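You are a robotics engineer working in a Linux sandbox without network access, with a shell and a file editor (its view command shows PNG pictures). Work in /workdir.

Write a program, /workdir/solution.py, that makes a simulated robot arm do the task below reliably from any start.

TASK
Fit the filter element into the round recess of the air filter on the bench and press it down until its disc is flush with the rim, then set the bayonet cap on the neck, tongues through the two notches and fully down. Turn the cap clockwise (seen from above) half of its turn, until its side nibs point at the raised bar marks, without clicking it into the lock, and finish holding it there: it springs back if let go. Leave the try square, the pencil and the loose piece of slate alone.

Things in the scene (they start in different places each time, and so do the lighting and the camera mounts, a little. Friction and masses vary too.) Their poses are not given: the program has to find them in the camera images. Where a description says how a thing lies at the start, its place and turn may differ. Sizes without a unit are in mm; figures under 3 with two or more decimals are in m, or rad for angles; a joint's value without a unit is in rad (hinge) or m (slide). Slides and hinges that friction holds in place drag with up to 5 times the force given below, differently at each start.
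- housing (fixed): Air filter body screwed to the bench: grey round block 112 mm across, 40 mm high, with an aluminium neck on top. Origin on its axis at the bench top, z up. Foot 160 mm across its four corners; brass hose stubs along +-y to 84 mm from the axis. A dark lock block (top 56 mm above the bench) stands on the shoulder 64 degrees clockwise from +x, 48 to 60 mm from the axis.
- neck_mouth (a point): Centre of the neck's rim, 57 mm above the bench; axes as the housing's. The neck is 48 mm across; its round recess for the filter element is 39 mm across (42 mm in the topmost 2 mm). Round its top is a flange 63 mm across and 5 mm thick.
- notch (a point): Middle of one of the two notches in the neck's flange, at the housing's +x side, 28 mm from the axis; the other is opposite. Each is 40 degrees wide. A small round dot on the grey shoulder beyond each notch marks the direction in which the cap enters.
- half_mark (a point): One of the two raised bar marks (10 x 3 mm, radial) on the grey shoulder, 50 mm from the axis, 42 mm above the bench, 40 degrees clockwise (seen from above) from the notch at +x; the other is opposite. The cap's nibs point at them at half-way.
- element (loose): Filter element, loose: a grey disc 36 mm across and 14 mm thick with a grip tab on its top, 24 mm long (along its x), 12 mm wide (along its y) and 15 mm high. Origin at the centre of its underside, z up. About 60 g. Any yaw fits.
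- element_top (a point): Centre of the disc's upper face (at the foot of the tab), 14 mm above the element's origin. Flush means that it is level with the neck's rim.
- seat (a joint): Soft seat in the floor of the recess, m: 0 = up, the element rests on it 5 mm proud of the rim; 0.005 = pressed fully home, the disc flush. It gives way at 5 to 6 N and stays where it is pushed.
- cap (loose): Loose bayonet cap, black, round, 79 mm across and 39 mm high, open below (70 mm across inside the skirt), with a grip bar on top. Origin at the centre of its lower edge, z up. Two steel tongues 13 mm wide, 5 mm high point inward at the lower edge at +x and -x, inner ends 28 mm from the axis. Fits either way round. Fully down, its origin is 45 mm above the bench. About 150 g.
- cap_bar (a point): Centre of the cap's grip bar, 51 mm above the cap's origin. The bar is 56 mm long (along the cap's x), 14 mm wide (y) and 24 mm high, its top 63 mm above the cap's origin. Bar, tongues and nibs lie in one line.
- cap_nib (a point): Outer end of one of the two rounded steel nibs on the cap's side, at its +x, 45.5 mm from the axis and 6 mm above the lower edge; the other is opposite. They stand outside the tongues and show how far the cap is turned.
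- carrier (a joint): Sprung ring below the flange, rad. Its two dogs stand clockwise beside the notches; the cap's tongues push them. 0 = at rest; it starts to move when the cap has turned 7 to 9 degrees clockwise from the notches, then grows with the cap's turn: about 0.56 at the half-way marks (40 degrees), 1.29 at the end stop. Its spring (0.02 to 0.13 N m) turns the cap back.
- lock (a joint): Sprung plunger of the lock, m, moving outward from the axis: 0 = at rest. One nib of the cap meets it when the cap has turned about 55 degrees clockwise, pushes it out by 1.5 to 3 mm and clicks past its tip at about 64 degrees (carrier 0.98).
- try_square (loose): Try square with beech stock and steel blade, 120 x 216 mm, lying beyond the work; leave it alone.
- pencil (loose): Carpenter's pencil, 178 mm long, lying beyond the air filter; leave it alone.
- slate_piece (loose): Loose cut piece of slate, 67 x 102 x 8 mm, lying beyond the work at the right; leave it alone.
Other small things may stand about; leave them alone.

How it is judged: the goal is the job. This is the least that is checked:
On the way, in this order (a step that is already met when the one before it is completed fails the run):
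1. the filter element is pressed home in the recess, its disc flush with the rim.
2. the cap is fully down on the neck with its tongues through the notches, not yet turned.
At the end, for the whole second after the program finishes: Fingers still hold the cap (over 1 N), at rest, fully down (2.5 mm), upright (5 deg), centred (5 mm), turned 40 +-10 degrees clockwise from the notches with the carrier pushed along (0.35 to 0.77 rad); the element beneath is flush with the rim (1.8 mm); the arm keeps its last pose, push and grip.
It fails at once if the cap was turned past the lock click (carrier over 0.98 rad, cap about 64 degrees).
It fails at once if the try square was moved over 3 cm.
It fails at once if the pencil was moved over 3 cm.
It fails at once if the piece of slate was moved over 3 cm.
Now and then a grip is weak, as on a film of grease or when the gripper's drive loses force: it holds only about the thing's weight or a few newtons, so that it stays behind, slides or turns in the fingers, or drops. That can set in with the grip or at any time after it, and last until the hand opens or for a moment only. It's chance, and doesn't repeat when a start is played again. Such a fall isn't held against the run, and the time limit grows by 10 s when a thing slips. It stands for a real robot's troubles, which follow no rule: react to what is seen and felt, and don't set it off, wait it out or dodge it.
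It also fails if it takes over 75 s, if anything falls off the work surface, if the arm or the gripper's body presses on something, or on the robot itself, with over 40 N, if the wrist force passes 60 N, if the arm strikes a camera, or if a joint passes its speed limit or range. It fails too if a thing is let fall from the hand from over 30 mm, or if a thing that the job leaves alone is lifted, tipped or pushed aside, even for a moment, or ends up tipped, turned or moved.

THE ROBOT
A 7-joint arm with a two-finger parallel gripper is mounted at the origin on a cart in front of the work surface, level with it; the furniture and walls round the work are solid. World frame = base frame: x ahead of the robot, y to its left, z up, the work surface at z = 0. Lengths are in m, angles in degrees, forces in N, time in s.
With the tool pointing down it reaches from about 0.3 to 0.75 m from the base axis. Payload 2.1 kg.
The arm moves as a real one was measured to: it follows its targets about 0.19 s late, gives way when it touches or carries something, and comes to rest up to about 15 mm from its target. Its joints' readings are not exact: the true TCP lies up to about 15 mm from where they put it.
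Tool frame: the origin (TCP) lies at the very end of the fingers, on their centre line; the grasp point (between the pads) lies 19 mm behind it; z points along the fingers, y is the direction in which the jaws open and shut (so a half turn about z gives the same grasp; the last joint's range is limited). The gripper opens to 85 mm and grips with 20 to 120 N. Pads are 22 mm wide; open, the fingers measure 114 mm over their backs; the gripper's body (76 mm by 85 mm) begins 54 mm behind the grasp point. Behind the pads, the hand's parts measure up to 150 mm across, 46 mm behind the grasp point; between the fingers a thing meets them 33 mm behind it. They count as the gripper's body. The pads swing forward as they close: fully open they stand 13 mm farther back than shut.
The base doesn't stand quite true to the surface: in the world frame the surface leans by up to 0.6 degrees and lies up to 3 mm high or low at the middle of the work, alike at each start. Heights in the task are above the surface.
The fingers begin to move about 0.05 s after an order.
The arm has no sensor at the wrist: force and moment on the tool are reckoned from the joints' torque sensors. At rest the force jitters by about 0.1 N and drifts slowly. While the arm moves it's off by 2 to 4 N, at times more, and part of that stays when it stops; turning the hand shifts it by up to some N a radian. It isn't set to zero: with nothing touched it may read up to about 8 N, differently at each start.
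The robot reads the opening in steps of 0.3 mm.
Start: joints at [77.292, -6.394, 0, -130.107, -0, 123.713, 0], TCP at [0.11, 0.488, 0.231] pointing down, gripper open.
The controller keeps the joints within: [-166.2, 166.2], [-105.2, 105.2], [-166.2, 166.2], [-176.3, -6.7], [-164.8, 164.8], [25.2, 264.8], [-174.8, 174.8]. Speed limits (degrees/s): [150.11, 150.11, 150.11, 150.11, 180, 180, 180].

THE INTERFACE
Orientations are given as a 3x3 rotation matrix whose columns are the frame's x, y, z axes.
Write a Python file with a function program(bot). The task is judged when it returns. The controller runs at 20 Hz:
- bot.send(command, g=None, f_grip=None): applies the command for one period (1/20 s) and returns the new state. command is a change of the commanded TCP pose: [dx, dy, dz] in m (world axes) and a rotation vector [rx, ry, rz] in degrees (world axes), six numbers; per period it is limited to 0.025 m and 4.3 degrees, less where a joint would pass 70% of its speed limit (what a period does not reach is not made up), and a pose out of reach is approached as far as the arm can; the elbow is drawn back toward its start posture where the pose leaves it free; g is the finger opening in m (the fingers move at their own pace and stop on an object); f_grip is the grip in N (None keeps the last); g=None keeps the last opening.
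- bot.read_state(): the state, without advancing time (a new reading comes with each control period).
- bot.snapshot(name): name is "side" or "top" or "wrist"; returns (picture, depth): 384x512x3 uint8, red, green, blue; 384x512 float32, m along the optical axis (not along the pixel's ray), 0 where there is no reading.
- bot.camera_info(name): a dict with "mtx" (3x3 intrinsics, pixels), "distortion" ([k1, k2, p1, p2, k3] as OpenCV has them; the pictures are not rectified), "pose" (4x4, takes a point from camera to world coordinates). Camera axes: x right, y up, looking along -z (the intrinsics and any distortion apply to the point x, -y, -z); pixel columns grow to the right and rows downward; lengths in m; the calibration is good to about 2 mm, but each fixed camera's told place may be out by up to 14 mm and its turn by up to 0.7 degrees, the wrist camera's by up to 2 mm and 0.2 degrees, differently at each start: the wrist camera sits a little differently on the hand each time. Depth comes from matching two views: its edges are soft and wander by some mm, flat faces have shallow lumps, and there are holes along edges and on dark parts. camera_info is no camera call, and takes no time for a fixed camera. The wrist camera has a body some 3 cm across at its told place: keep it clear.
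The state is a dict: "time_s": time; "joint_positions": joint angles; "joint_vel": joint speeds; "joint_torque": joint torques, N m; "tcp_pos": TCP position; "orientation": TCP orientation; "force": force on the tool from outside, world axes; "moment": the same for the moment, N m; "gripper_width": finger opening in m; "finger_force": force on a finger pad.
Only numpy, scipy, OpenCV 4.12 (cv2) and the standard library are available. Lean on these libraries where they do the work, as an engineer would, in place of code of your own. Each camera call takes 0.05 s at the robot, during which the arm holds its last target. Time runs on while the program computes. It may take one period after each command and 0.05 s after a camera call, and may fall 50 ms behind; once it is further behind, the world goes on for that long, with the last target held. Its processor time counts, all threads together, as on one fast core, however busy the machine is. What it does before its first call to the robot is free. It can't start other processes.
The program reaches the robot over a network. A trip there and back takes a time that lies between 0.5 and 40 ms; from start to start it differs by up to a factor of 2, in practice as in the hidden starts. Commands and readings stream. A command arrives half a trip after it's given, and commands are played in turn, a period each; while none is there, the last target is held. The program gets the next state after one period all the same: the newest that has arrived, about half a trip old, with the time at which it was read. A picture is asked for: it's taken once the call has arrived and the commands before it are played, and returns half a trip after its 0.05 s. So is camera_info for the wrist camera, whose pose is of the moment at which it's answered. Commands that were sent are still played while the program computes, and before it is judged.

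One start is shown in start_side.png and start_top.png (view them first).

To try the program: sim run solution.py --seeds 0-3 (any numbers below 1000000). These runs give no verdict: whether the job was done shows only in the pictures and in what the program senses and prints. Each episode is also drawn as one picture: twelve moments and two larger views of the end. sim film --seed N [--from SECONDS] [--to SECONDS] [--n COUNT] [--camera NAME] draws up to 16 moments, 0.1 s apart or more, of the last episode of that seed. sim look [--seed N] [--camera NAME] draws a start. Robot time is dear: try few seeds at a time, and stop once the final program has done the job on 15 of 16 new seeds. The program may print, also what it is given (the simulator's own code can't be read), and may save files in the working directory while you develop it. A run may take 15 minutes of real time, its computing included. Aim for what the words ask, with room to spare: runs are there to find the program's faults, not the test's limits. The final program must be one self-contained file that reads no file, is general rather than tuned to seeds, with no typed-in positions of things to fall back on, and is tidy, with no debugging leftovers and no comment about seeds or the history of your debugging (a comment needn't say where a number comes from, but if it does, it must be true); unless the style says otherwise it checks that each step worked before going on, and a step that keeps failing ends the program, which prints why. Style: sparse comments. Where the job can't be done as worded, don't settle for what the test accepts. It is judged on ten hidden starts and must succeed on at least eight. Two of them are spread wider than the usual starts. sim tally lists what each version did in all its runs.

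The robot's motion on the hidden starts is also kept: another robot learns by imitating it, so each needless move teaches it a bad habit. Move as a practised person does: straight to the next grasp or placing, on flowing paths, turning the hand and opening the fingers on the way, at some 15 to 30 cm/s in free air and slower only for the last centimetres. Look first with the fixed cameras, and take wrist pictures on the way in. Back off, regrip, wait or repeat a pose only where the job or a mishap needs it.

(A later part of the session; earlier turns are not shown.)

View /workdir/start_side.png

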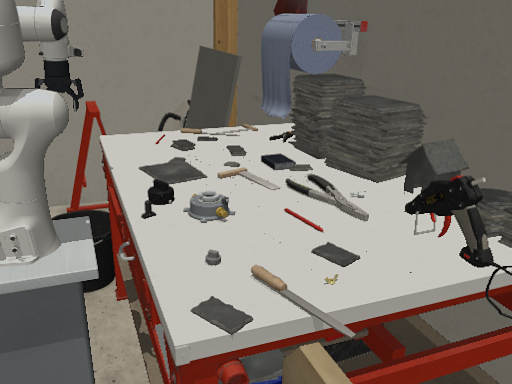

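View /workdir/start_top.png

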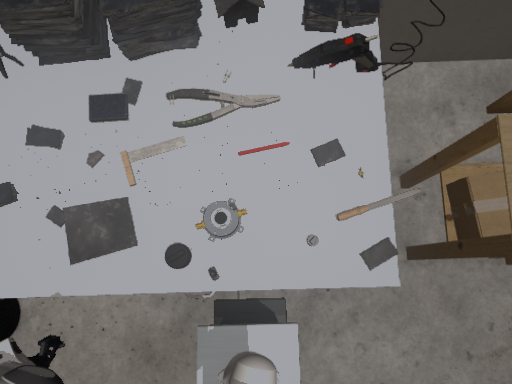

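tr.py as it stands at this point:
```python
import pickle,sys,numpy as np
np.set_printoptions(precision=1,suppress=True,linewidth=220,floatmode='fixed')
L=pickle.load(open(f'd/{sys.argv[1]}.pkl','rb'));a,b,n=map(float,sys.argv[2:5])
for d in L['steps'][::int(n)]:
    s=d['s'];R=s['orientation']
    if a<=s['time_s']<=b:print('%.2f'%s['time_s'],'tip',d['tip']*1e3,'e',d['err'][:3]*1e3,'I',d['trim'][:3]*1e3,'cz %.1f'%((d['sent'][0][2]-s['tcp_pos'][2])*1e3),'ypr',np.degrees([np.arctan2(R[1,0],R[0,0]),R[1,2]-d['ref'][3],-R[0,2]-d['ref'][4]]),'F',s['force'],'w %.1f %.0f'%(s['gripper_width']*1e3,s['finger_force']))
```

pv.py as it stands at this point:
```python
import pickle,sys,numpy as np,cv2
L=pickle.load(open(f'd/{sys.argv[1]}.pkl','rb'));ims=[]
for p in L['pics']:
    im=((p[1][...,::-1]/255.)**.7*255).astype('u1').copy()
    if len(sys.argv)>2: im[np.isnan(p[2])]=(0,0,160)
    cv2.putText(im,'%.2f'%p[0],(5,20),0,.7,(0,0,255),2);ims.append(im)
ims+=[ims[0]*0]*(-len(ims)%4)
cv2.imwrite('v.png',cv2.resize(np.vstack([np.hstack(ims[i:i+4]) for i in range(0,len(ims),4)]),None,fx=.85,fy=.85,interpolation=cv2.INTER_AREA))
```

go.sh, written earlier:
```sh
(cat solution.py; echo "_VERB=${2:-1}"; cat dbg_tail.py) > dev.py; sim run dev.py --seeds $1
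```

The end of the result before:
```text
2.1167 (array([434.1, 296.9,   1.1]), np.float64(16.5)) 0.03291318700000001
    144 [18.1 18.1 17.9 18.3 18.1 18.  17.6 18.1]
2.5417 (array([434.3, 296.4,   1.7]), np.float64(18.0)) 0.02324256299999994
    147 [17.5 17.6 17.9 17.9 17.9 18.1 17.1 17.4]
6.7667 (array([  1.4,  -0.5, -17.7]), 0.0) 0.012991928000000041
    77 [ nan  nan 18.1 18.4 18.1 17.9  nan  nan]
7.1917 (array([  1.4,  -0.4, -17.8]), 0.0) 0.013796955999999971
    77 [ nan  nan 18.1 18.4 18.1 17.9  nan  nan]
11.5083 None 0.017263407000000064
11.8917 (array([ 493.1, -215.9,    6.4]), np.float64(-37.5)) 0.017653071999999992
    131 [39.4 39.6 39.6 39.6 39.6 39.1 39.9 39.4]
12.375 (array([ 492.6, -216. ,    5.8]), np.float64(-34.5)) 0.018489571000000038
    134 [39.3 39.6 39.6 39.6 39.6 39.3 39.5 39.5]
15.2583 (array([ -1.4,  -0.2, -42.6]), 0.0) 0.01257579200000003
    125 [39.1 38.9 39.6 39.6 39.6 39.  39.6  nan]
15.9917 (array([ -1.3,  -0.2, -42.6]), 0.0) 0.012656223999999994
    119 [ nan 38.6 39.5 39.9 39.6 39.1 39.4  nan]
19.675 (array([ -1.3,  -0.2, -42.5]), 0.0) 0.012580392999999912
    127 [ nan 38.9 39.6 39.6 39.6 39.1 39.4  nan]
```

```bash
cd /workdir; bash go.sh 3 | tee out.txt; python3 tr.py $(grep -o ' r[0-9]\+$' out.txt) 0 40 2
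```

```text
seed 3: ran (16.58 s, 0.19 s of it while the program computed)
  peaks (forces smoothed over 0.04 s; joint_speed as a share of its limit): {'wrist_N': 30.76, 'joint_speed': 0.34}
  printed:
    Element pressed home, +0.1 mm from the rim.
    Cap turned 40.1 degrees, -0.1 mm from fully down.
    r355743
    0.00 survey [504.   50.5   0. ] [415.4 221.5   0. ] yaw -22.8 [ 551.  -129.3    0. ] yaw -78.9
    0.00 > set_off_for
    0.00 > fit_element
    0.00 > pick
    2.52 locate_part None
    2.85 locate_part [425.1 237.6   4.4] yaw -28.5
    3.48 locate_part [424.8 237.    3.5] yaw -28.5
    4.08 > close_on
    4.38 > insert
    4.38 > carry
    5.57 locate_in_hand [ -0.7  -0.6 -16.6] 0.0000
    5.57 locate_housing None
    6.04 locate_in_hand [ -0.6  -0.7 -16.7] 0.0000
    6.04 locate_housing [513.1  59.6   6.1]
    6.04 notch_yaw -0.4014 60.7108
    6.04 > lower
    6.39 > touch_down
    7.59 > let_go
    8.09 > set_off_for
    8.62 locate_housing [513.7  58.5   7.2]
    8.62 notch_yaw -0.4451 102.8006
    8.62 locate_in_recess [513.7  58.5  50.3] yaw -55.5
    8.62 > fit_cap
    8.62 > pick
    9.31 locate_part [ 561.3 -124.1    7.4] yaw -78.0
    9.83 locate_part [ 560.4 -123.8    8.1] yaw -79.5
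    10.28 > close_on
    10.53 > insert
    10.53 > carry
    11.92 locate_in_hand [  2.8  -0.2 -40.9] 0.0000
    11.92 locate_housing [511.8  58.6   6.8]
    11.92 notch_yaw -0.4014 118.3453
    12.40 locate_in_hand [  3.   -0.1 -40.9] 0.0000
    12.40 locate_housing [513.8  59.1   6.3]
    12.40 notch_yaw 0.0000 0.0000
    12.40 > lower
    12.80 > touch_down
    15.15 > cap_half_turned
    15.22 locate_in_hand [  2.9  -0.2 -40.8] 0.0000
    15.22 locate_housing [513.3  59.1   6.1]
    15.22 notch_yaw 0.0000 0.0000
    15.22 < cap_half_turned True
seed 3 drawn, picture: /workdir/pics/film_15_3.png
1 run
0.29 tip [110.4 488.1 232.2] e [-0.0  0.0  0.0] I [-0.0  0.0  0.0] cz -0.1 ypr [77.3  0.1 -0.0] F [1.0 1.0 2.1] w 85.4 0
0.39 tip [110.4 488.1 232.2] e [0.0 0.0 0.0] I [-0.0  0.0  0.0] cz -1.4 ypr [77.3  0.1 -0.0] F [1.0 0.9 2.0] w 76.6 0
0.49 tip [110.7 488.1 232.2] e [ 0.0 -0.0 -0.0] I [ 0.0 -0.0 -0.0] cz -2.2 ypr [77.2  0.1 -0.0] F [ 0.9 -0.1  2.3] w 62.7 0
0.59 tip [112.0 487.0 231.6] e [ 0.0 -0.3 -0.2] I [ 0.0 -0.1 -0.0] cz -3.8 ypr [76.8  0.0  0.0] F [ 0.2 -0.5  0.7] w 47.9 0
0.69 tip [115.1 484.2 230.1] e [-0.1 -0.0  0.0] I [-0.0 -0.1 -0.1] cz -5.0 ypr [75.8 -0.1  0.1] F [ 0.7 -1.2  0.3] w 36.0 0
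0.79 tip [120.8 479.6 227.8] e [-0.6  0.3  0.3] I [-0.1 -0.0  0.0] cz -6.6 ypr [74.2 -0.2 -0.0] F [-0.2  0.5 -0.5] w 36.0 0
0.89 tip [128.4 473.4 224.9] e [-1.5  0.5  0.3] I [-0.4  0.1  0.1] cz -8.9 ypr [71.9 -0.2 -0.1] F [ 0.5  0.7 -0.1] w 36.0 0
0.99 tip [137.7 465.4 220.9] e [-1.6  0.3  0.2] I [-0.8  0.2  0.1] cz -11.2 ypr [68.8 -0.3 -0.1] F [ 1.7  0.7 -0.5] w 36.0 0
1.09 tip [149.3 455.1 215.7] e [-1.3  0.0  0.1] I [-1.2  0.2  0.2] cz -12.9 ypr [64.9 -0.3 -0.1] F [0.6 0.4 0.1] w 36.0 0
1.19 tip [163.6 442.6 209.5] e [-1.2  0.1  0.2] I [-1.5  0.2  0.2] cz -14.2 ypr [60.2 -0.3 -0.1] F [-0.4 -0.5  0.2] w 36.0 0
1.29 tip [180.0 428.1 202.5] e [-1.4  0.3  0.2] I [-1.8  0.2  0.3] cz -15.6 ypr [54.8 -0.3 -0.1] F [ 1.4  0.8 -0.4] w 36.0 0
1.39 tip [197.8 412.3 194.8] e [-1.5  0.6  0.1] I [-2.2  0.4  0.3] cz -17.0 ypr [48.9 -0.3 -0.0] F [2.4 0.9 1.8] w 36.0 0
1.49 tip [216.7 395.3 186.6] e [-1.1  0.6 -0.0] I [-2.5  0.5  0.3] cz -18.0 ypr [42.5 -0.2  0.0] F [ 0.8 -0.4  0.5] w 36.0 0
1.59 tip [236.4 377.4 177.9] e [-0.4  0.6 -0.2] I [-2.6  0.7  0.3] cz -18.4 ypr [35.8 -0.1  0.0] F [ 0.5 -0.9  0.0] w 36.0 0
1.69 tip [256.6 358.5 169.6] e [ 0.3  0.8 -0.5] I [-2.6  0.9  0.2] cz -25.2 ypr [28.9  0.0  0.0] F [1.5 0.2 0.4] w 36.0 0
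1.79 tip [276.9 339.8 161.9] e [ 1.2  1.5 -1.9] I [-2.3  1.2 -0.2] cz -28.0 ypr [21.9  0.2  0.0] F [ 1.8 -2.1  0.6] w 36.0 0
1.89 tip [297.7 322.9 152.8] e [ 1.7  0.8 -2.8] I [-1.9  1.5 -0.9] cz -27.2 ypr [15.1  0.4 -0.0] F [ 1.2 -0.8  0.5] w 36.0 0
1.99 tip [318.1 306.3 142.6] e [ 1.4 -0.5 -1.9] I [-1.6  1.4 -1.4] cz -23.2 ypr [ 8.6  0.3 -0.1] F [ 1.7 -0.8 -0.0] w 36.0 0
2.09 tip [336.6 288.7 132.3] e [ 1.2 -0.4  0.1] I [-1.3  1.3 -1.5] cz -16.5 ypr [ 2.5  0.1 -0.2] F [ 0.6 -1.8 -0.7] w 36.0 0
2.19 tip [352.8 271.7 123.7] e [1.9 1.5 2.0] I [-0.8  1.5 -1.1] cz -12.2 ypr [-3.0 -0.1 -0.2] F [ 0.9 -1.0 -2.6] w 36.0 0
2.29 tip [367.8 259.7 119.0] e [2.8 2.4 1.8] I [-0.2  2.1 -0.6] cz -14.0 ypr [-8.1 -0.1  0.1] F [ 0.7 -1.8  0.5] w 36.0 0
2.39 tip [382.9 251.9 116.2] e [ 1.9 -0.8 -1.2] I [ 0.4  2.2 -0.7] cz -17.4 ypr [-12.4   0.1   0.1] F [-0.3 -2.4  1.3] w 36.0 0
2.58 tip [403.2 235.6 106.1] e [-1.7 -3.1 -1.6] I [ 0.2  1.5 -1.2] cz -8.0 ypr [-18.1   0.1   0.1] F [ 1.6 -0.5 -0.5] w 36.0 0
2.67 tip [407.7 228.4 100.7] e [-1.0 -0.9  1.5] I [-0.1  1.1 -1.0] cz -0.8 ypr [-19.9  -0.1   0.3] F [-0.3 -1.6 -1.9] w 36.0 0
2.77 tip [411.3 224.9  99.1] e [ 1.0 -0.1  2.9] I [ 0.1  1.0 -0.3] cz -0.0 ypr [-21.6  -0.1   0.5] F [ 2.0 -1.7  0.5] w 36.0 0
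2.95 tip [418.4 222.7 101.3] e [-2.3 -1.4 -0.5] I [-0.4  0.7 -0.3] cz -6.4 ypr [-22.8   0.0   0.7] F [ 0.8 -1.0 -0.8] w 36.0 0
3.05 tip [419.7 221.3 100.3] e [-4.1 -0.4 -1.3] I [-1.3  0.5 -0.6] cz -8.6 ypr [-22.9  -0.0   0.4] F [ 1.4 -1.5  0.9] w 36.0 0
3.15 tip [418.9 222.5  98.1] e [-3.2  1.4  0.9] I [-2.2  0.8 -0.6] cz -9.4 ypr [-24.1  -0.2   0.2] F [ 0.5 -2.5  1.3] w 36.0 0
3.25 tip [419.5 228.5  96.6] e [-0.7  1.1  2.0] I [-2.5  1.1 -0.1] cz -15.7 ypr [-26.1  -0.4   0.1] F [ 0.1 -3.9 -0.7] w 36.0 0
3.35 tip [422.3 235.6  94.5] e [ 0.5 -1.1  0.5] I [-2.4  1.0  0.2] cz -25.1 ypr [-27.7  -0.3   0.0] F [ 0.6 -0.8 -0.4] w 36.0 0
3.53 tip [425.9 238.6  80.1] e [-0.6 -1.7 -2.0] I [-2.5  0.5 -0.2] cz -35.4 ypr [-28.6  -0.3   0.1] F [ 0.6 -2.0  1.2] w 36.0 0
3.63 tip [426.1 237.3  69.6] e [-0.8 -0.1 -2.0] I [-2.6  0.4 -0.6] cz -34.2 ypr [-28.5  -0.4   0.3] F [ 0.6 -2.9 -0.6] w 36.0 0
3.73 tip [425.3 237.8  56.8] e [-1.0 -0.1 -2.6] I [-2.9  0.4 -1.3] cz -30.8 ypr [-28.3  -0.1   0.1] F [1.4 0.1 1.3] w 36.0 0
3.83 tip [423.1 237.6  43.0] e [ 0.8 -0.5 -0.8] I [-2.8  0.3 -1.6] cz -21.1 ypr [-28.4  -0.0   0.1] F [ 0.4 -1.0 -0.4] w 36.0 0
3.93 tip [421.9 236.5  31.5] e [ 2.6 -0.1  1.4] I [-2.3  0.3 -1.4] cz -11.4 ypr [-28.4  -0.1   0.1] F [ 1.9 -2.6 -0.6] w 36.0 0
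4.03 tip [422.1 235.2  24.3] e [2.9 1.1 2.1] I [-1.6  0.5 -0.9] cz -5.6 ypr [-28.4  -0.1   0.1] F [-0.5 -1.6  0.0] w 36.0 0
4.13 tip [423.3 235.1  21.3] e [2.3 2.1 1.5] I [-0.9  0.9 -0.4] cz -3.9 ypr [-28.5  -0.1   0.1] F [ 0.1 -2.7  0.6] w 36.0 0
4.23 tip [425.6 236.9  20.9] e [0.4 1.1 0.1] I [-0.7  1.3 -0.3] cz -6.1 ypr [-28.4  -0.0   0.1] F [ 0.5 -1.7  0.6] w 26.5 0
4.33 tip [426.7 238.4  20.6] e [-1.7 -0.9 -0.4] I [-1.0  1.2 -0.4] cz -5.3 ypr [-28.4   0.0   0.0] F [-3.3 -4.5 12.8] w 11.6 11
4.43 tip [427.4 238.7   3.8] e [-2.7 -1.9 -0.7] I [-1.6  0.8 -0.5] cz -4.7 ypr [-28.4   0.1  -0.0] F [-2.7 -2.4  9.8] w 9.8 72
4.53 tip [427.5 238.7   3.8] e [-2.7 -1.7 -0.4] I [-2.3  0.4 -0.6] cz 17.7 ypr [-28.5   0.2   0.0] F [-1.8 -2.9  7.1] w 9.8 72
4.63 tip [427.8 238.9   4.7] e [-2.8 -1.8 -0.1] I [-2.9 -0.1 -0.7] cz 33.5 ypr [-28.5   0.2  -0.0] F [ 0.3 -0.2 -0.1] w 9.8 71
4.73 tip [427.3 238.7  10.3] e [-2.9 -1.9  1.6] I [-3.7 -0.6 -0.4] cz 46.2 ypr [-28.5   0.1  -0.1] F [ 1.1 -0.8 -2.4] w 9.8 71
4.83 tip [425.6 237.9  22.9] e [-1.6 -1.4  2.9] I [-4.2 -1.0  0.3] cz 48.1 ypr [-28.6  -0.0  -0.1] F [ 1.0 -0.1 -0.9] w 9.8 71
4.93 tip [425.7 235.7  40.9] e [ 0.1 -1.1  2.4] I [-4.2 -1.2  1.0] cz 38.1 ypr [-28.9  -0.0  -0.1] F [ 1.1 -0.7 -2.1] w 9.8 71
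5.03 tip [429.4 229.0  59.6] e [ 0.6 -1.7  0.3] I [-4.1 -1.6  1.2] cz 21.6 ypr [-29.9   0.0  -0.1] F [ 1.0 -0.6 -1.1] w 9.8 71
5.13 tip [436.2 215.2  73.5] e [ 0.2 -1.1 -1.3] I [-4.0 -2.0  0.9] cz 7.8 ypr [-31.8   0.1  -0.3] F [ 0.6 -0.2 -0.6] w 9.8 71
5.23 tip [444.9 195.9  80.2] e [-0.1  1.1 -1.3] I [-4.0 -1.9  0.6] cz 3.7 ypr [-34.5   0.0  -0.3] F [ 0.5 -0.1  0.7] w 9.8 71
5.33 tip [454.2 174.2  81.6] e [ 1.0  2.7 -0.2] I [-3.9 -1.3  0.5] cz 0.2 ypr [-37.5  -0.1  -0.2] F [ 0.2 -1.0 -2.0] w 9.8 71
5.43 tip [465.5 152.8  83.1] e [ 2.7  2.2 -0.9] I [-3.3 -0.7  0.3] cz -3.7 ypr [-41.0  -0.0  -0.2] F [ 0.6 -1.0 -0.3] w 9.8 71
5.62 tip [488.9 113.5  84.1] e [ 0.5 -0.9 -2.7] I [-2.9 -0.6 -0.2] cz -6.2 ypr [-47.1  -0.0  -0.3] F [ 1.7 -2.7 -1.0] w 9.8 71
5.72 tip [497.2  96.6  82.1] e [ 0.2 -1.3 -1.5] I [-2.9 -0.9 -0.7] cz -1.1 ypr [-49.4  -0.1  -0.2] F [ 1.6  0.3 -0.8] w 9.8 71
5.82 tip [503.5  81.9  80.5] e [ 2.3 -2.5  0.8] I [-2.4 -1.5 -0.6] cz 2.0 ypr [-51.7  -0.1  -0.1] F [ 0.9 -1.7 -0.9] w 9.8 71
5.92 tip [510.1  70.0  80.9] e [ 2.0 -0.3  1.3] I [-1.9 -1.8 -0.3] cz 0.5 ypr [-53.4  -0.1  -0.0] F [-0.9 -2.2 -2.0] w 9.8 71
6.09 tip [516.3  63.4  82.2] e [-2.2  3.6 -0.8] I [-2.0 -1.1 -0.3] cz -4.2 ypr [-54.1  -0.0  -0.1] F [ 0.7 -0.5  0.2] w 9.8 71
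6.19 tip [515.6  65.8  81.4] e [-2.2  2.1 -0.5] I [-2.6 -0.5 -0.5] cz -5.6 ypr [-53.8  -0.0  -0.0] F [ 1.3 -1.1  0.6] w 9.8 71
6.29 tip [515.0  65.7  80.1] e [-1.5 -0.0  0.4] I [-3.0 -0.4 -0.4] cz -9.3 ypr [-53.6  -0.2   0.1] F [ 2.1 -2.2  1.1] w 9.8 71
6.39 tip [514.2  61.6  77.9] e [-1.0  0.4  0.8] I [-3.3 -0.4 -0.3] cz -11.4 ypr [-53.7  -0.2   0.1] F [ 0.4 -0.8  0.2] w 9.8 71
6.49 tip [512.8  57.3  74.3] e [-0.3  2.4  1.0] I [-3.4  0.1 -0.0] cz -11.3 ypr [-53.7  -0.1   0.1] F [ 0.1 -2.2 -0.2] w 9.8 71
6.59 tip [511.6  56.8  70.4] e [1.0 3.2 1.0] I [-3.3  0.9  0.2] cz -10.5 ypr [-53.6  -0.1   0.1] F [ 1.1 -1.3  1.0] w 9.8 71
6.69 tip [511.4  58.9  66.7] e [1.7 1.9 0.6] I [-2.9  1.5  0.4] cz -10.5 ypr [-53.4  -0.0   0.1] F [-0.5 -1.5  0.8] w 9.8 71
6.79 tip [511.5  60.6  63.3] e [ 1.6 -0.3  0.1] I [-2.4  1.5  0.5] cz -11.9 ypr [-53.3   0.0   0.1] F [-0.5 -1.2 -0.4] w 9.8 71
6.89 tip [511.8  60.5  59.6] e [ 1.4 -1.1  0.0] I [-2.1  1.3  0.5] cz -10.0 ypr [-53.3   0.0   0.1] F [ 0.4 -0.8 -0.8] w 9.8 71
6.99 tip [512.0  59.4  55.7] e [ 1.2 -0.3  0.1] I [-1.8  1.1  0.5] cz -6.6 ypr [-53.5   0.0   0.1] F [ 0.6 -2.9  0.3] w 9.8 71
7.09 tip [512.2  59.2  53.8] e [ 1.0  0.5 -2.4] I [-1.6  1.2  0.5] cz -10.4 ypr [-53.5   0.0   0.1] F [-1.1 -4.1  6.0] w 9.8 72
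7.19 tip [512.1  59.2  53.7] e [ 0.9  0.4 -2.2] I [-1.6  1.2  0.5] cz -17.8 ypr [-53.5   0.1   0.1] F [-2.3 -4.0  9.1] w 9.8 72
7.29 tip [512.1  59.2  53.6] e [ 1.0  0.4 -2.1] I [-1.6  1.2  0.5] cz -25.1 ypr [-53.6   0.2   0.1] F [-2.4 -4.1 11.9] w 9.8 72
7.39 tip [511.9  59.2  53.4] e [ 1.1  0.4 -1.9] I [-1.6  1.2  0.5] cz -32.3 ypr [-53.6   0.2   0.2] F [-1.3 -3.5 12.1] w 9.8 72
7.49 tip [511.8  59.2  51.9] e [ 1.3  0.5 -1.2] I [-1.6  1.2  0.5] cz -38.2 ypr [-53.6   0.3   0.2] F [-0.1 -4.0 12.5] w 9.8 73
7.59 tip [511.7  59.2  48.4] e [1.3 0.5 1.3] I [-1.6  1.2  0.5] cz -42.2 ypr [-53.6   0.2   0.2] F [-3.1 -3.9 37.1] w 9.8 76
7.69 tip [511.7  59.2  48.4] e [1.3 0.5 3.2] I [-1.6  1.2  0.5] cz -48.9 ypr [-53.6   0.3   0.2] F [-2.9 -3.3 28.5] w 9.8 75
7.79 tip [511.7  59.2  48.3] e [1.4 0.5 3.3] I [-1.6  1.2  0.5] cz -17.8 ypr [-53.7   0.3   0.2] F [-3.8 -3.1 32.1] w 9.8 75
7.89 tip [512.0  59.2  48.8] e [1.3 0.4 1.6] I [-1.6  1.2  0.5] cz -3.6 ypr [-53.7   0.4   0.1] F [-1.0 -3.1 12.8] w 9.8 73
7.99 tip [512.0  59.5  48.6] e [ 0.9  0.4 -0.5] I [-1.6  1.2  0.5] cz -4.3 ypr [-53.7   0.5   0.1] F [-0.1 -1.3  0.1] w 19.4 0
8.09 tip [511.9  60.5  48.1] e [ 1.1 -0.4  0.1] I [-1.6  1.2  0.5] cz -3.9 ypr [-53.6   0.5   0.1] F [ 0.1 -2.2  0.6] w 34.3 0
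8.19 tip [512.7  61.1  64.5] e [ 1.2 -1.2  0.5] I [-1.3  0.9  0.6] cz 8.6 ypr [-53.6   0.6   0.1] F [ 0.3 -3.2 -0.7] w 36.0 0
8.29 tip [512.8  61.1  64.5] e [ 1.3 -1.7  0.7] I [-1.0  0.5  0.8] cz 23.2 ypr [-53.6   0.6   0.1] F [ 0.3 -2.4 -1.1] w 36.0 0
8.39 tip [513.5  60.1  67.5] e [ 0.8 -1.2  1.6] I [-0.8  0.2  1.1] cz 31.6 ypr [-53.7   0.5  -0.0] F [ 0.3 -3.3 -1.6] w 36.0 0
8.49 tip [513.6  58.9  75.8] e [0.4 0.1 2.1] I [-0.7  0.1  1.6] cz 29.7 ypr [-53.9   0.2  -0.1] F [-0.5 -1.9 -2.1] w 36.0 0
8.68 tip [519.1  52.0  97.1] e [-1.4 -1.4 -0.4] I [-0.8 -0.0  1.8] cz 3.4 ypr [-55.2  -0.1  -0.1] F [-0.4 -1.4  1.4] w 36.0 0
8.78 tip [523.0  42.2 103.5] e [-3.0 -3.9 -2.2] I [-1.5 -0.8  1.4] cz -6.6 ypr [-56.4  -0.1  -0.3] F [0.5 1.4 0.2] w 36.0 0
8.88 tip [526.2  21.9 103.9] e [-2.0 -5.7 -2.0] I [-2.0 -2.1  0.8] cz -3.2 ypr [-59.7  -0.2  -0.3] F [-0.7 -0.6  1.5] w 36.0 0
8.97 tip [531.3  -6.2 103.0] e [-0.3 -1.3 -0.9] I [-2.2 -2.7  0.6] cz -2.0 ypr [-63.7  -0.2  -0.2] F [ 2.3 -1.7 -0.2] w 36.0 0
9.07 tip [538.2 -34.1 103.5] e [ 0.0  3.6 -0.7] I [-2.2 -2.1  0.4] cz -3.4 ypr [-67.1  -0.3  -0.1] F [-0.5 -1.5  0.1] w 36.0 0
9.18 tip [545.1 -57.0 104.3] e [-0.3  4.3 -1.5] I [-2.2 -1.0  0.1] cz -5.1 ypr [-70.6  -0.3  -0.2] F [ 1.0 -2.1  0.2] w 36.0 0
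9.36 tip [554.6 -90.0 103.3] e [-0.2 -0.5 -1.4] I [-2.3 -0.7 -0.3] cz -2.7 ypr [-76.0  -0.2  -0.1] F [-0.3 -2.0 -0.1] w 36.0 0
9.46 tip [ 557.5 -102.5  102.0] e [ 0.4 -1.1 -0.2] I [-2.3 -0.9 -0.5] cz -5.0 ypr [-77.5  -0.2  -0.1] F [-0.1 -1.2 -0.6] w 36.0 0
9.56 tip [ 559.8 -112.8  101.3] e [ 0.7 -0.5  0.6] I [-2.1 -1.1 -0.3] cz -12.8 ypr [-78.6  -0.1  -0.0] F [ 0.8 -2.7 -0.2] w 36.0 0
9.66 tip [ 561.3 -121.1   99.3] e [-0.2  2.2 -0.0] I [-2.1 -0.7 -0.3] cz -20.3 ypr [-78.7  -0.1  -0.0] F [ 0.5 -1.5  1.2] w 36.0 0
9.76 tip [ 561.1 -125.1   94.2] e [-0.1  3.6 -0.7] I [-2.1  0.1 -0.4] cz -23.9 ypr [-78.1  -0.1   0.1] F [-0.3 -2.4  1.8] w 36.0 0
9.93 tip [ 561.3 -124.4   79.5] e [ 0.0  1.1 -0.2] I [-2.1  0.5 -0.5] cz -23.3 ypr [-77.8  -0.1   0.3] F [-0.9 -1.4  2.3] w 36.0 0
10.03 tip [ 561.8 -123.7   71.1] e [-0.2 -0.3 -1.0] I [-2.1  0.5 -0.6] cz -21.7 ypr [-77.9  -0.0   0.2] F [ 0.2 -0.5 -0.6] w 36.0 0
10.13 tip [ 560.6 -124.4   61.9] e [-0.4 -0.1 -1.0] I [-2.2  0.4 -0.9] cz -14.4 ypr [-78.4  -0.1   0.1] F [-0.2 -2.7  1.0] w 36.0 0
10.23 tip [ 558.7 -124.7   53.8] e [1.0 0.8 0.7] I [-2.1  0.6 -0.9] cz -5.4 ypr [-79.2  -0.1   0.1] F [-0.7 -3.3 -0.5] w 36.0 0
10.33 tip [ 558.3 -123.5   49.3] e [2.1 0.5 2.1] I [-1.6  0.8 -0.4] cz -0.6 ypr [-79.6  -0.1   0.1] F [-1.2 -2.1 -0.1] w 36.0 0
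10.43 tip [ 558.6 -121.7   48.5] e [ 1.9 -1.2  2.1] I [-1.1  0.6  0.1] cz -1.8 ypr [-79.6   0.0   0.1] F [-2.1 -0.7 -0.3] w 26.5 0
10.53 tip [ 559.3 -121.4   48.9] e [ 1.5 -2.4  1.6] I [-0.7  0.0  0.6] cz -1.8 ypr [-79.6   0.1  -0.0] F [-0.5 -0.3 -0.9] w 12.6 72
10.63 tip [ 559.5 -122.3    6.9] e [ 0.6 -2.0  1.0] I [-0.5 -0.5  0.8] cz 9.5 ypr [-79.7   0.1  -0.1] F [-0.6 -1.0  2.1] w 12.6 72
10.73 tip [ 559.7 -122.6    7.0] e [ 0.8 -1.3  1.3] I [-0.3 -0.9  1.2] cz 29.9 ypr [-79.8   0.2  -0.1] F [ 0.5 -2.2 -2.6] w 12.6 71
10.83 tip [ 559.7 -123.5   10.0] e [ 0.5 -0.8  2.3] I [-0.1 -1.1  1.6] cz 45.7 ypr [-79.6   0.0  -0.1] F [-1.6 -0.9 -2.3] w 12.6 71
10.93 tip [ 559.6 -124.3   20.3] e [0.7 0.3 3.2] I [ 0.0 -1.1  2.4] cz 52.8 ypr [-79.4  -0.2  -0.0] F [ 0.3 -1.6 -2.5] w 12.6 71
11.03 tip [ 559.4 -123.7   37.6] e [0.8 0.5 2.3] I [ 0.2 -1.0  3.1] cz 49.0 ypr [-79.4  -0.2  -0.1] F [-0.7 -2.6 -3.6] w 12.6 71
11.13 tip [ 559.0 -120.6   57.8] e [0.7 0.5 0.1] I [ 0.4 -0.9  3.2] cz 36.9 ypr [-78.6  -0.2  -0.1] F [ 0.0 -3.0 -0.7] w 12.6 71
11.23 tip [ 558.4 -113.4   76.2] e [ 0.1  0.3 -1.8] I [ 0.5 -0.8  2.9] cz 21.9 ypr [-76.5  -0.0  -0.2] F [-0.5 -2.6 -1.8] w 12.6 71
11.33 tip [ 557.4 -102.0   89.2] e [-1.6 -0.1 -2.9] I [ 0.2 -0.8  2.2] cz 8.8 ypr [-73.1   0.1  -0.2] F [ 0.3 -1.5 -0.6] w 12.6 71
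11.43 tip [554.1 -87.2  94.7] e [-3.1 -0.1 -2.6] I [-0.5 -0.8  1.5] cz 3.7 ypr [-68.6   0.1  -0.1] F [-0.2 -2.4 -1.9] w 12.6 71
11.53 tip [547.3 -69.3  94.3] e [-2.5  0.7 -1.0] I [-1.2 -0.7  1.2] cz 7.3 ypr [-63.1   0.1   0.2] F [-0.7 -2.3 -1.1] w 12.6 71
11.63 tip [540.5 -48.6  93.2] e [-0.2  1.4  0.6] I [-1.4 -0.4  1.2] cz 8.6 ypr [-56.8   0.0   0.4] F [-0.6 -4.1 -0.9] w 12.6 71
11.73 tip [535.1 -25.9  93.7] e [0.4 1.1 1.0] I [-1.3 -0.0  1.5] cz 6.9 ypr [-50.2  -0.0   0.4] F [ 1.4 -2.8 -2.7] w 12.6 71
11.83 tip [530.2  -3.7  94.7] e [-0.3  0.2 -0.0] I [-1.3  0.1  1.5] cz 4.3 ypr [-43.8  -0.1   0.3] F [ 0.3 -0.9 -2.1] w 12.6 71
12.02 tip [523.0  25.9  95.5] e [-0.2  0.5 -0.5] I [-1.4  0.1  1.4] cz 5.3 ypr [-34.6  -0.1   0.2] F [-0.4 -0.6 -1.5] w 12.6 71
12.12 tip [519.3  36.0  94.8] e [0.2 4.3 0.2] I [-1.4  0.9  1.4] cz 5.8 ypr [-30.7  -0.3   0.2] F [ 1.3 -2.3 -1.6] w 12.6 71
12.22 tip [515.9  47.4  94.6] e [0.4 5.0 0.6] I [-1.3  2.2  1.5] cz 4.9 ypr [-27.0  -0.3   0.3] F [-0.1 -2.2 -2.2] w 12.6 71
12.32 tip [513.2  56.9  94.6] e [0.1 1.4 0.1] I [-1.2  2.8  1.6] cz 3.8 ypr [-25.5  -0.3   0.3] F [ 0.2 -1.5 -2.6] w 12.6 71
12.50 tip [511.9  59.2  94.1] e [-0.1 -1.4 -0.4] I [-1.3  2.4  1.5] cz 0.2 ypr [-25.2  -0.4   0.2] F [ 0.2 -1.3 -2.1] w 12.6 71
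12.60 tip [511.7  58.4  93.4] e [ 0.0 -0.0  0.1] I [-1.3  2.3  1.5] cz -8.4 ypr [-25.2  -0.3   0.2] F [ 1.7 -1.2 -2.1] w 12.6 71
12.70 tip [511.9  59.2  92.1] e [ 0.7 -0.2 -0.1] I [-1.1  2.3  1.5] cz -14.5 ypr [-25.2  -0.1   0.2] F [-0.3 -2.3 -1.3] w 12.6 71
12.80 tip [512.9  59.7  88.2] e [ 0.8 -0.5 -1.0] I [-0.9  2.2  1.3] cz -16.6 ypr [-25.2  -0.1   0.1] F [-0.5 -1.3  0.3] w 12.6 71
12.90 tip [513.7  59.8  81.9] e [ 0.3 -0.8 -1.4] I [-0.8  2.0  0.9] cz -15.2 ypr [-25.4  -0.1   0.1] F [ 0.8 -1.1 -2.3] w 12.6 71
13.00 tip [513.9  59.2  74.5] e [-0.1 -0.4 -0.8] I [-0.8  1.9  0.7] cz -11.3 ypr [-25.6  -0.2   0.1] F [-0.6 -1.6 -1.6] w 12.6 71
13.10 tip [513.7  58.9  68.0] e [-0.0  0.1  0.2] I [-0.8  1.9  0.7] cz -7.8 ypr [-25.6  -0.2   0.1] F [ 0.9 -1.3 -1.6] w 12.6 71
13.20 tip [513.6  58.9  63.2] e [0.2 0.3 0.7] I [-0.8  1.9  0.8] cz -8.6 ypr [-25.6  -0.2   0.2] F [ 1.5 -1.5 -1.4] w 12.6 71
13.30 tip [513.9  59.0  59.9] e [0.1 0.2 0.4] I [-0.8  2.0  1.0] cz -9.5 ypr [-25.6  -0.2   0.1] F [ 0.3 -0.6 -1.9] w 12.6 71
13.40 tip [514.3  58.9  56.3] e [-0.3  0.2 -0.4] I [-0.8  2.0  0.9] cz -8.1 ypr [-25.6  -0.2   0.1] F [ 0.9 -1.4 -1.5] w 12.6 71
13.50 tip [514.3  58.7  52.3] e [-0.5  0.4 -0.5] I [-0.9  2.1  0.8] cz -4.1 ypr [-25.6  -0.2   0.1] F [ 1.6 -1.0 -0.8] w 12.6 71
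13.60 tip [515.0  58.6  51.2] e [-0.5  0.5 -0.5] I [-1.1  2.2  0.7] cz -3.4 ypr [-25.6  -0.2  -0.1] F [ 0.9 -1.5  0.4] w 12.6 72
13.70 tip [515.1  58.7  51.2] e [-1.2  0.5 -2.9] I [-1.2  2.3  0.5] cz -8.6 ypr [-25.6  -0.2  -0.1] F [ 1.6 -1.3  0.0] w 12.6 72
13.80 tip [515.1  58.6  51.1] e [-1.3  0.5 -2.9] I [-1.2  2.3  0.5] cz -11.8 ypr [-25.6  -0.2  -0.1] F [-0.5 -1.2  4.7] w 12.6 72
13.90 tip [515.0  58.6  51.1] e [-1.3  0.5 -2.8] I [-1.5  2.4  0.5] cz -13.2 ypr [-25.5  -0.2  -0.1] F [-0.1 -1.3  5.5] w 12.6 72
14.00 tip [515.0  58.6  51.0] e [-1.2  0.5 -2.7] I [-1.8  2.6  0.5] cz -13.0 ypr [-25.6  -0.2  -0.1] F [ 0.2 -1.2  6.8] w 12.6 72
14.10 tip [515.0  58.6  51.0] e [-1.2  0.5 -2.7] I [-2.1  2.7  0.5] cz -11.8 ypr [-26.3  -0.3  -0.1] F [-1.1 -1.0  8.0] w 12.6 73
14.20 tip [514.9  58.6  51.0] e [-1.2  0.4 -2.7] I [-2.4  2.8  0.5] cz -9.7 ypr [-28.5  -0.3  -0.1] F [ 0.0 -1.6  9.2] w 12.6 73
14.30 tip [514.7  58.9  51.0] e [-1.1  0.1 -2.7] I [-2.7  2.9  0.5] cz -7.0 ypr [-32.4  -0.1  -0.1] F [-1.3 -2.4  7.9] w 12.6 73
14.40 tip [514.5  58.5  50.9] e [-1.0 -0.1 -2.7] I [-3.0  2.8  0.5] cz -5.6 ypr [-37.7   0.0  -0.1] F [-0.8 -2.9  6.9] w 12.6 73
14.50 tip [514.4  57.9  51.0] e [-1.1  0.3 -2.7] I [-3.2  2.9  0.5] cz -5.0 ypr [-43.7   0.1  -0.1] F [-1.2 -1.7  6.2] w 12.6 72
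14.60 tip [514.1  57.8  51.0] e [-1.1  0.4 -2.7] I [-3.5  3.0  0.5] cz -4.9 ypr [-49.9   0.2  -0.0] F [-0.6 -2.2  6.0] w 12.6 72
14.70 tip [513.8  57.6  51.0] e [-1.1  0.4 -2.7] I [-3.8  3.1  0.5] cz -4.9 ypr [-55.7   0.1  -0.1] F [-1.4 -1.5  6.6] w 12.6 72
14.80 tip [513.6  57.6  51.0] e [-1.1  0.3 -2.7] I [-4.1  3.2  0.5] cz -4.6 ypr [-60.4   0.1  -0.1] F [-0.6 -3.4  5.4] w 12.6 72
14.90 tip [513.5  57.5  51.0] e [-1.1  0.3 -2.7] I [-4.4  3.3  0.5] cz -4.6 ypr [-63.6   0.1  -0.1] F [-2.3 -2.8  4.7] w 12.6 72
15.00 tip [513.4  57.5  51.0] e [-1.1  0.3 -2.7] I [-4.6  3.3  0.5] cz -4.8 ypr [-65.2   0.1  -0.1] F [-2.0 -3.7  4.8] w 12.6 72
15.10 tip [513.4  57.5  51.0] e [-1.1  0.2 -2.7] I [-4.9  3.4  0.5] cz -5.0 ypr [-65.7   0.1  -0.1] F [-2.4 -4.7  4.7] w 12.6 72
```

```bash
cd /workdir; python3 pv.py r355743
```

View /workdir/v.png

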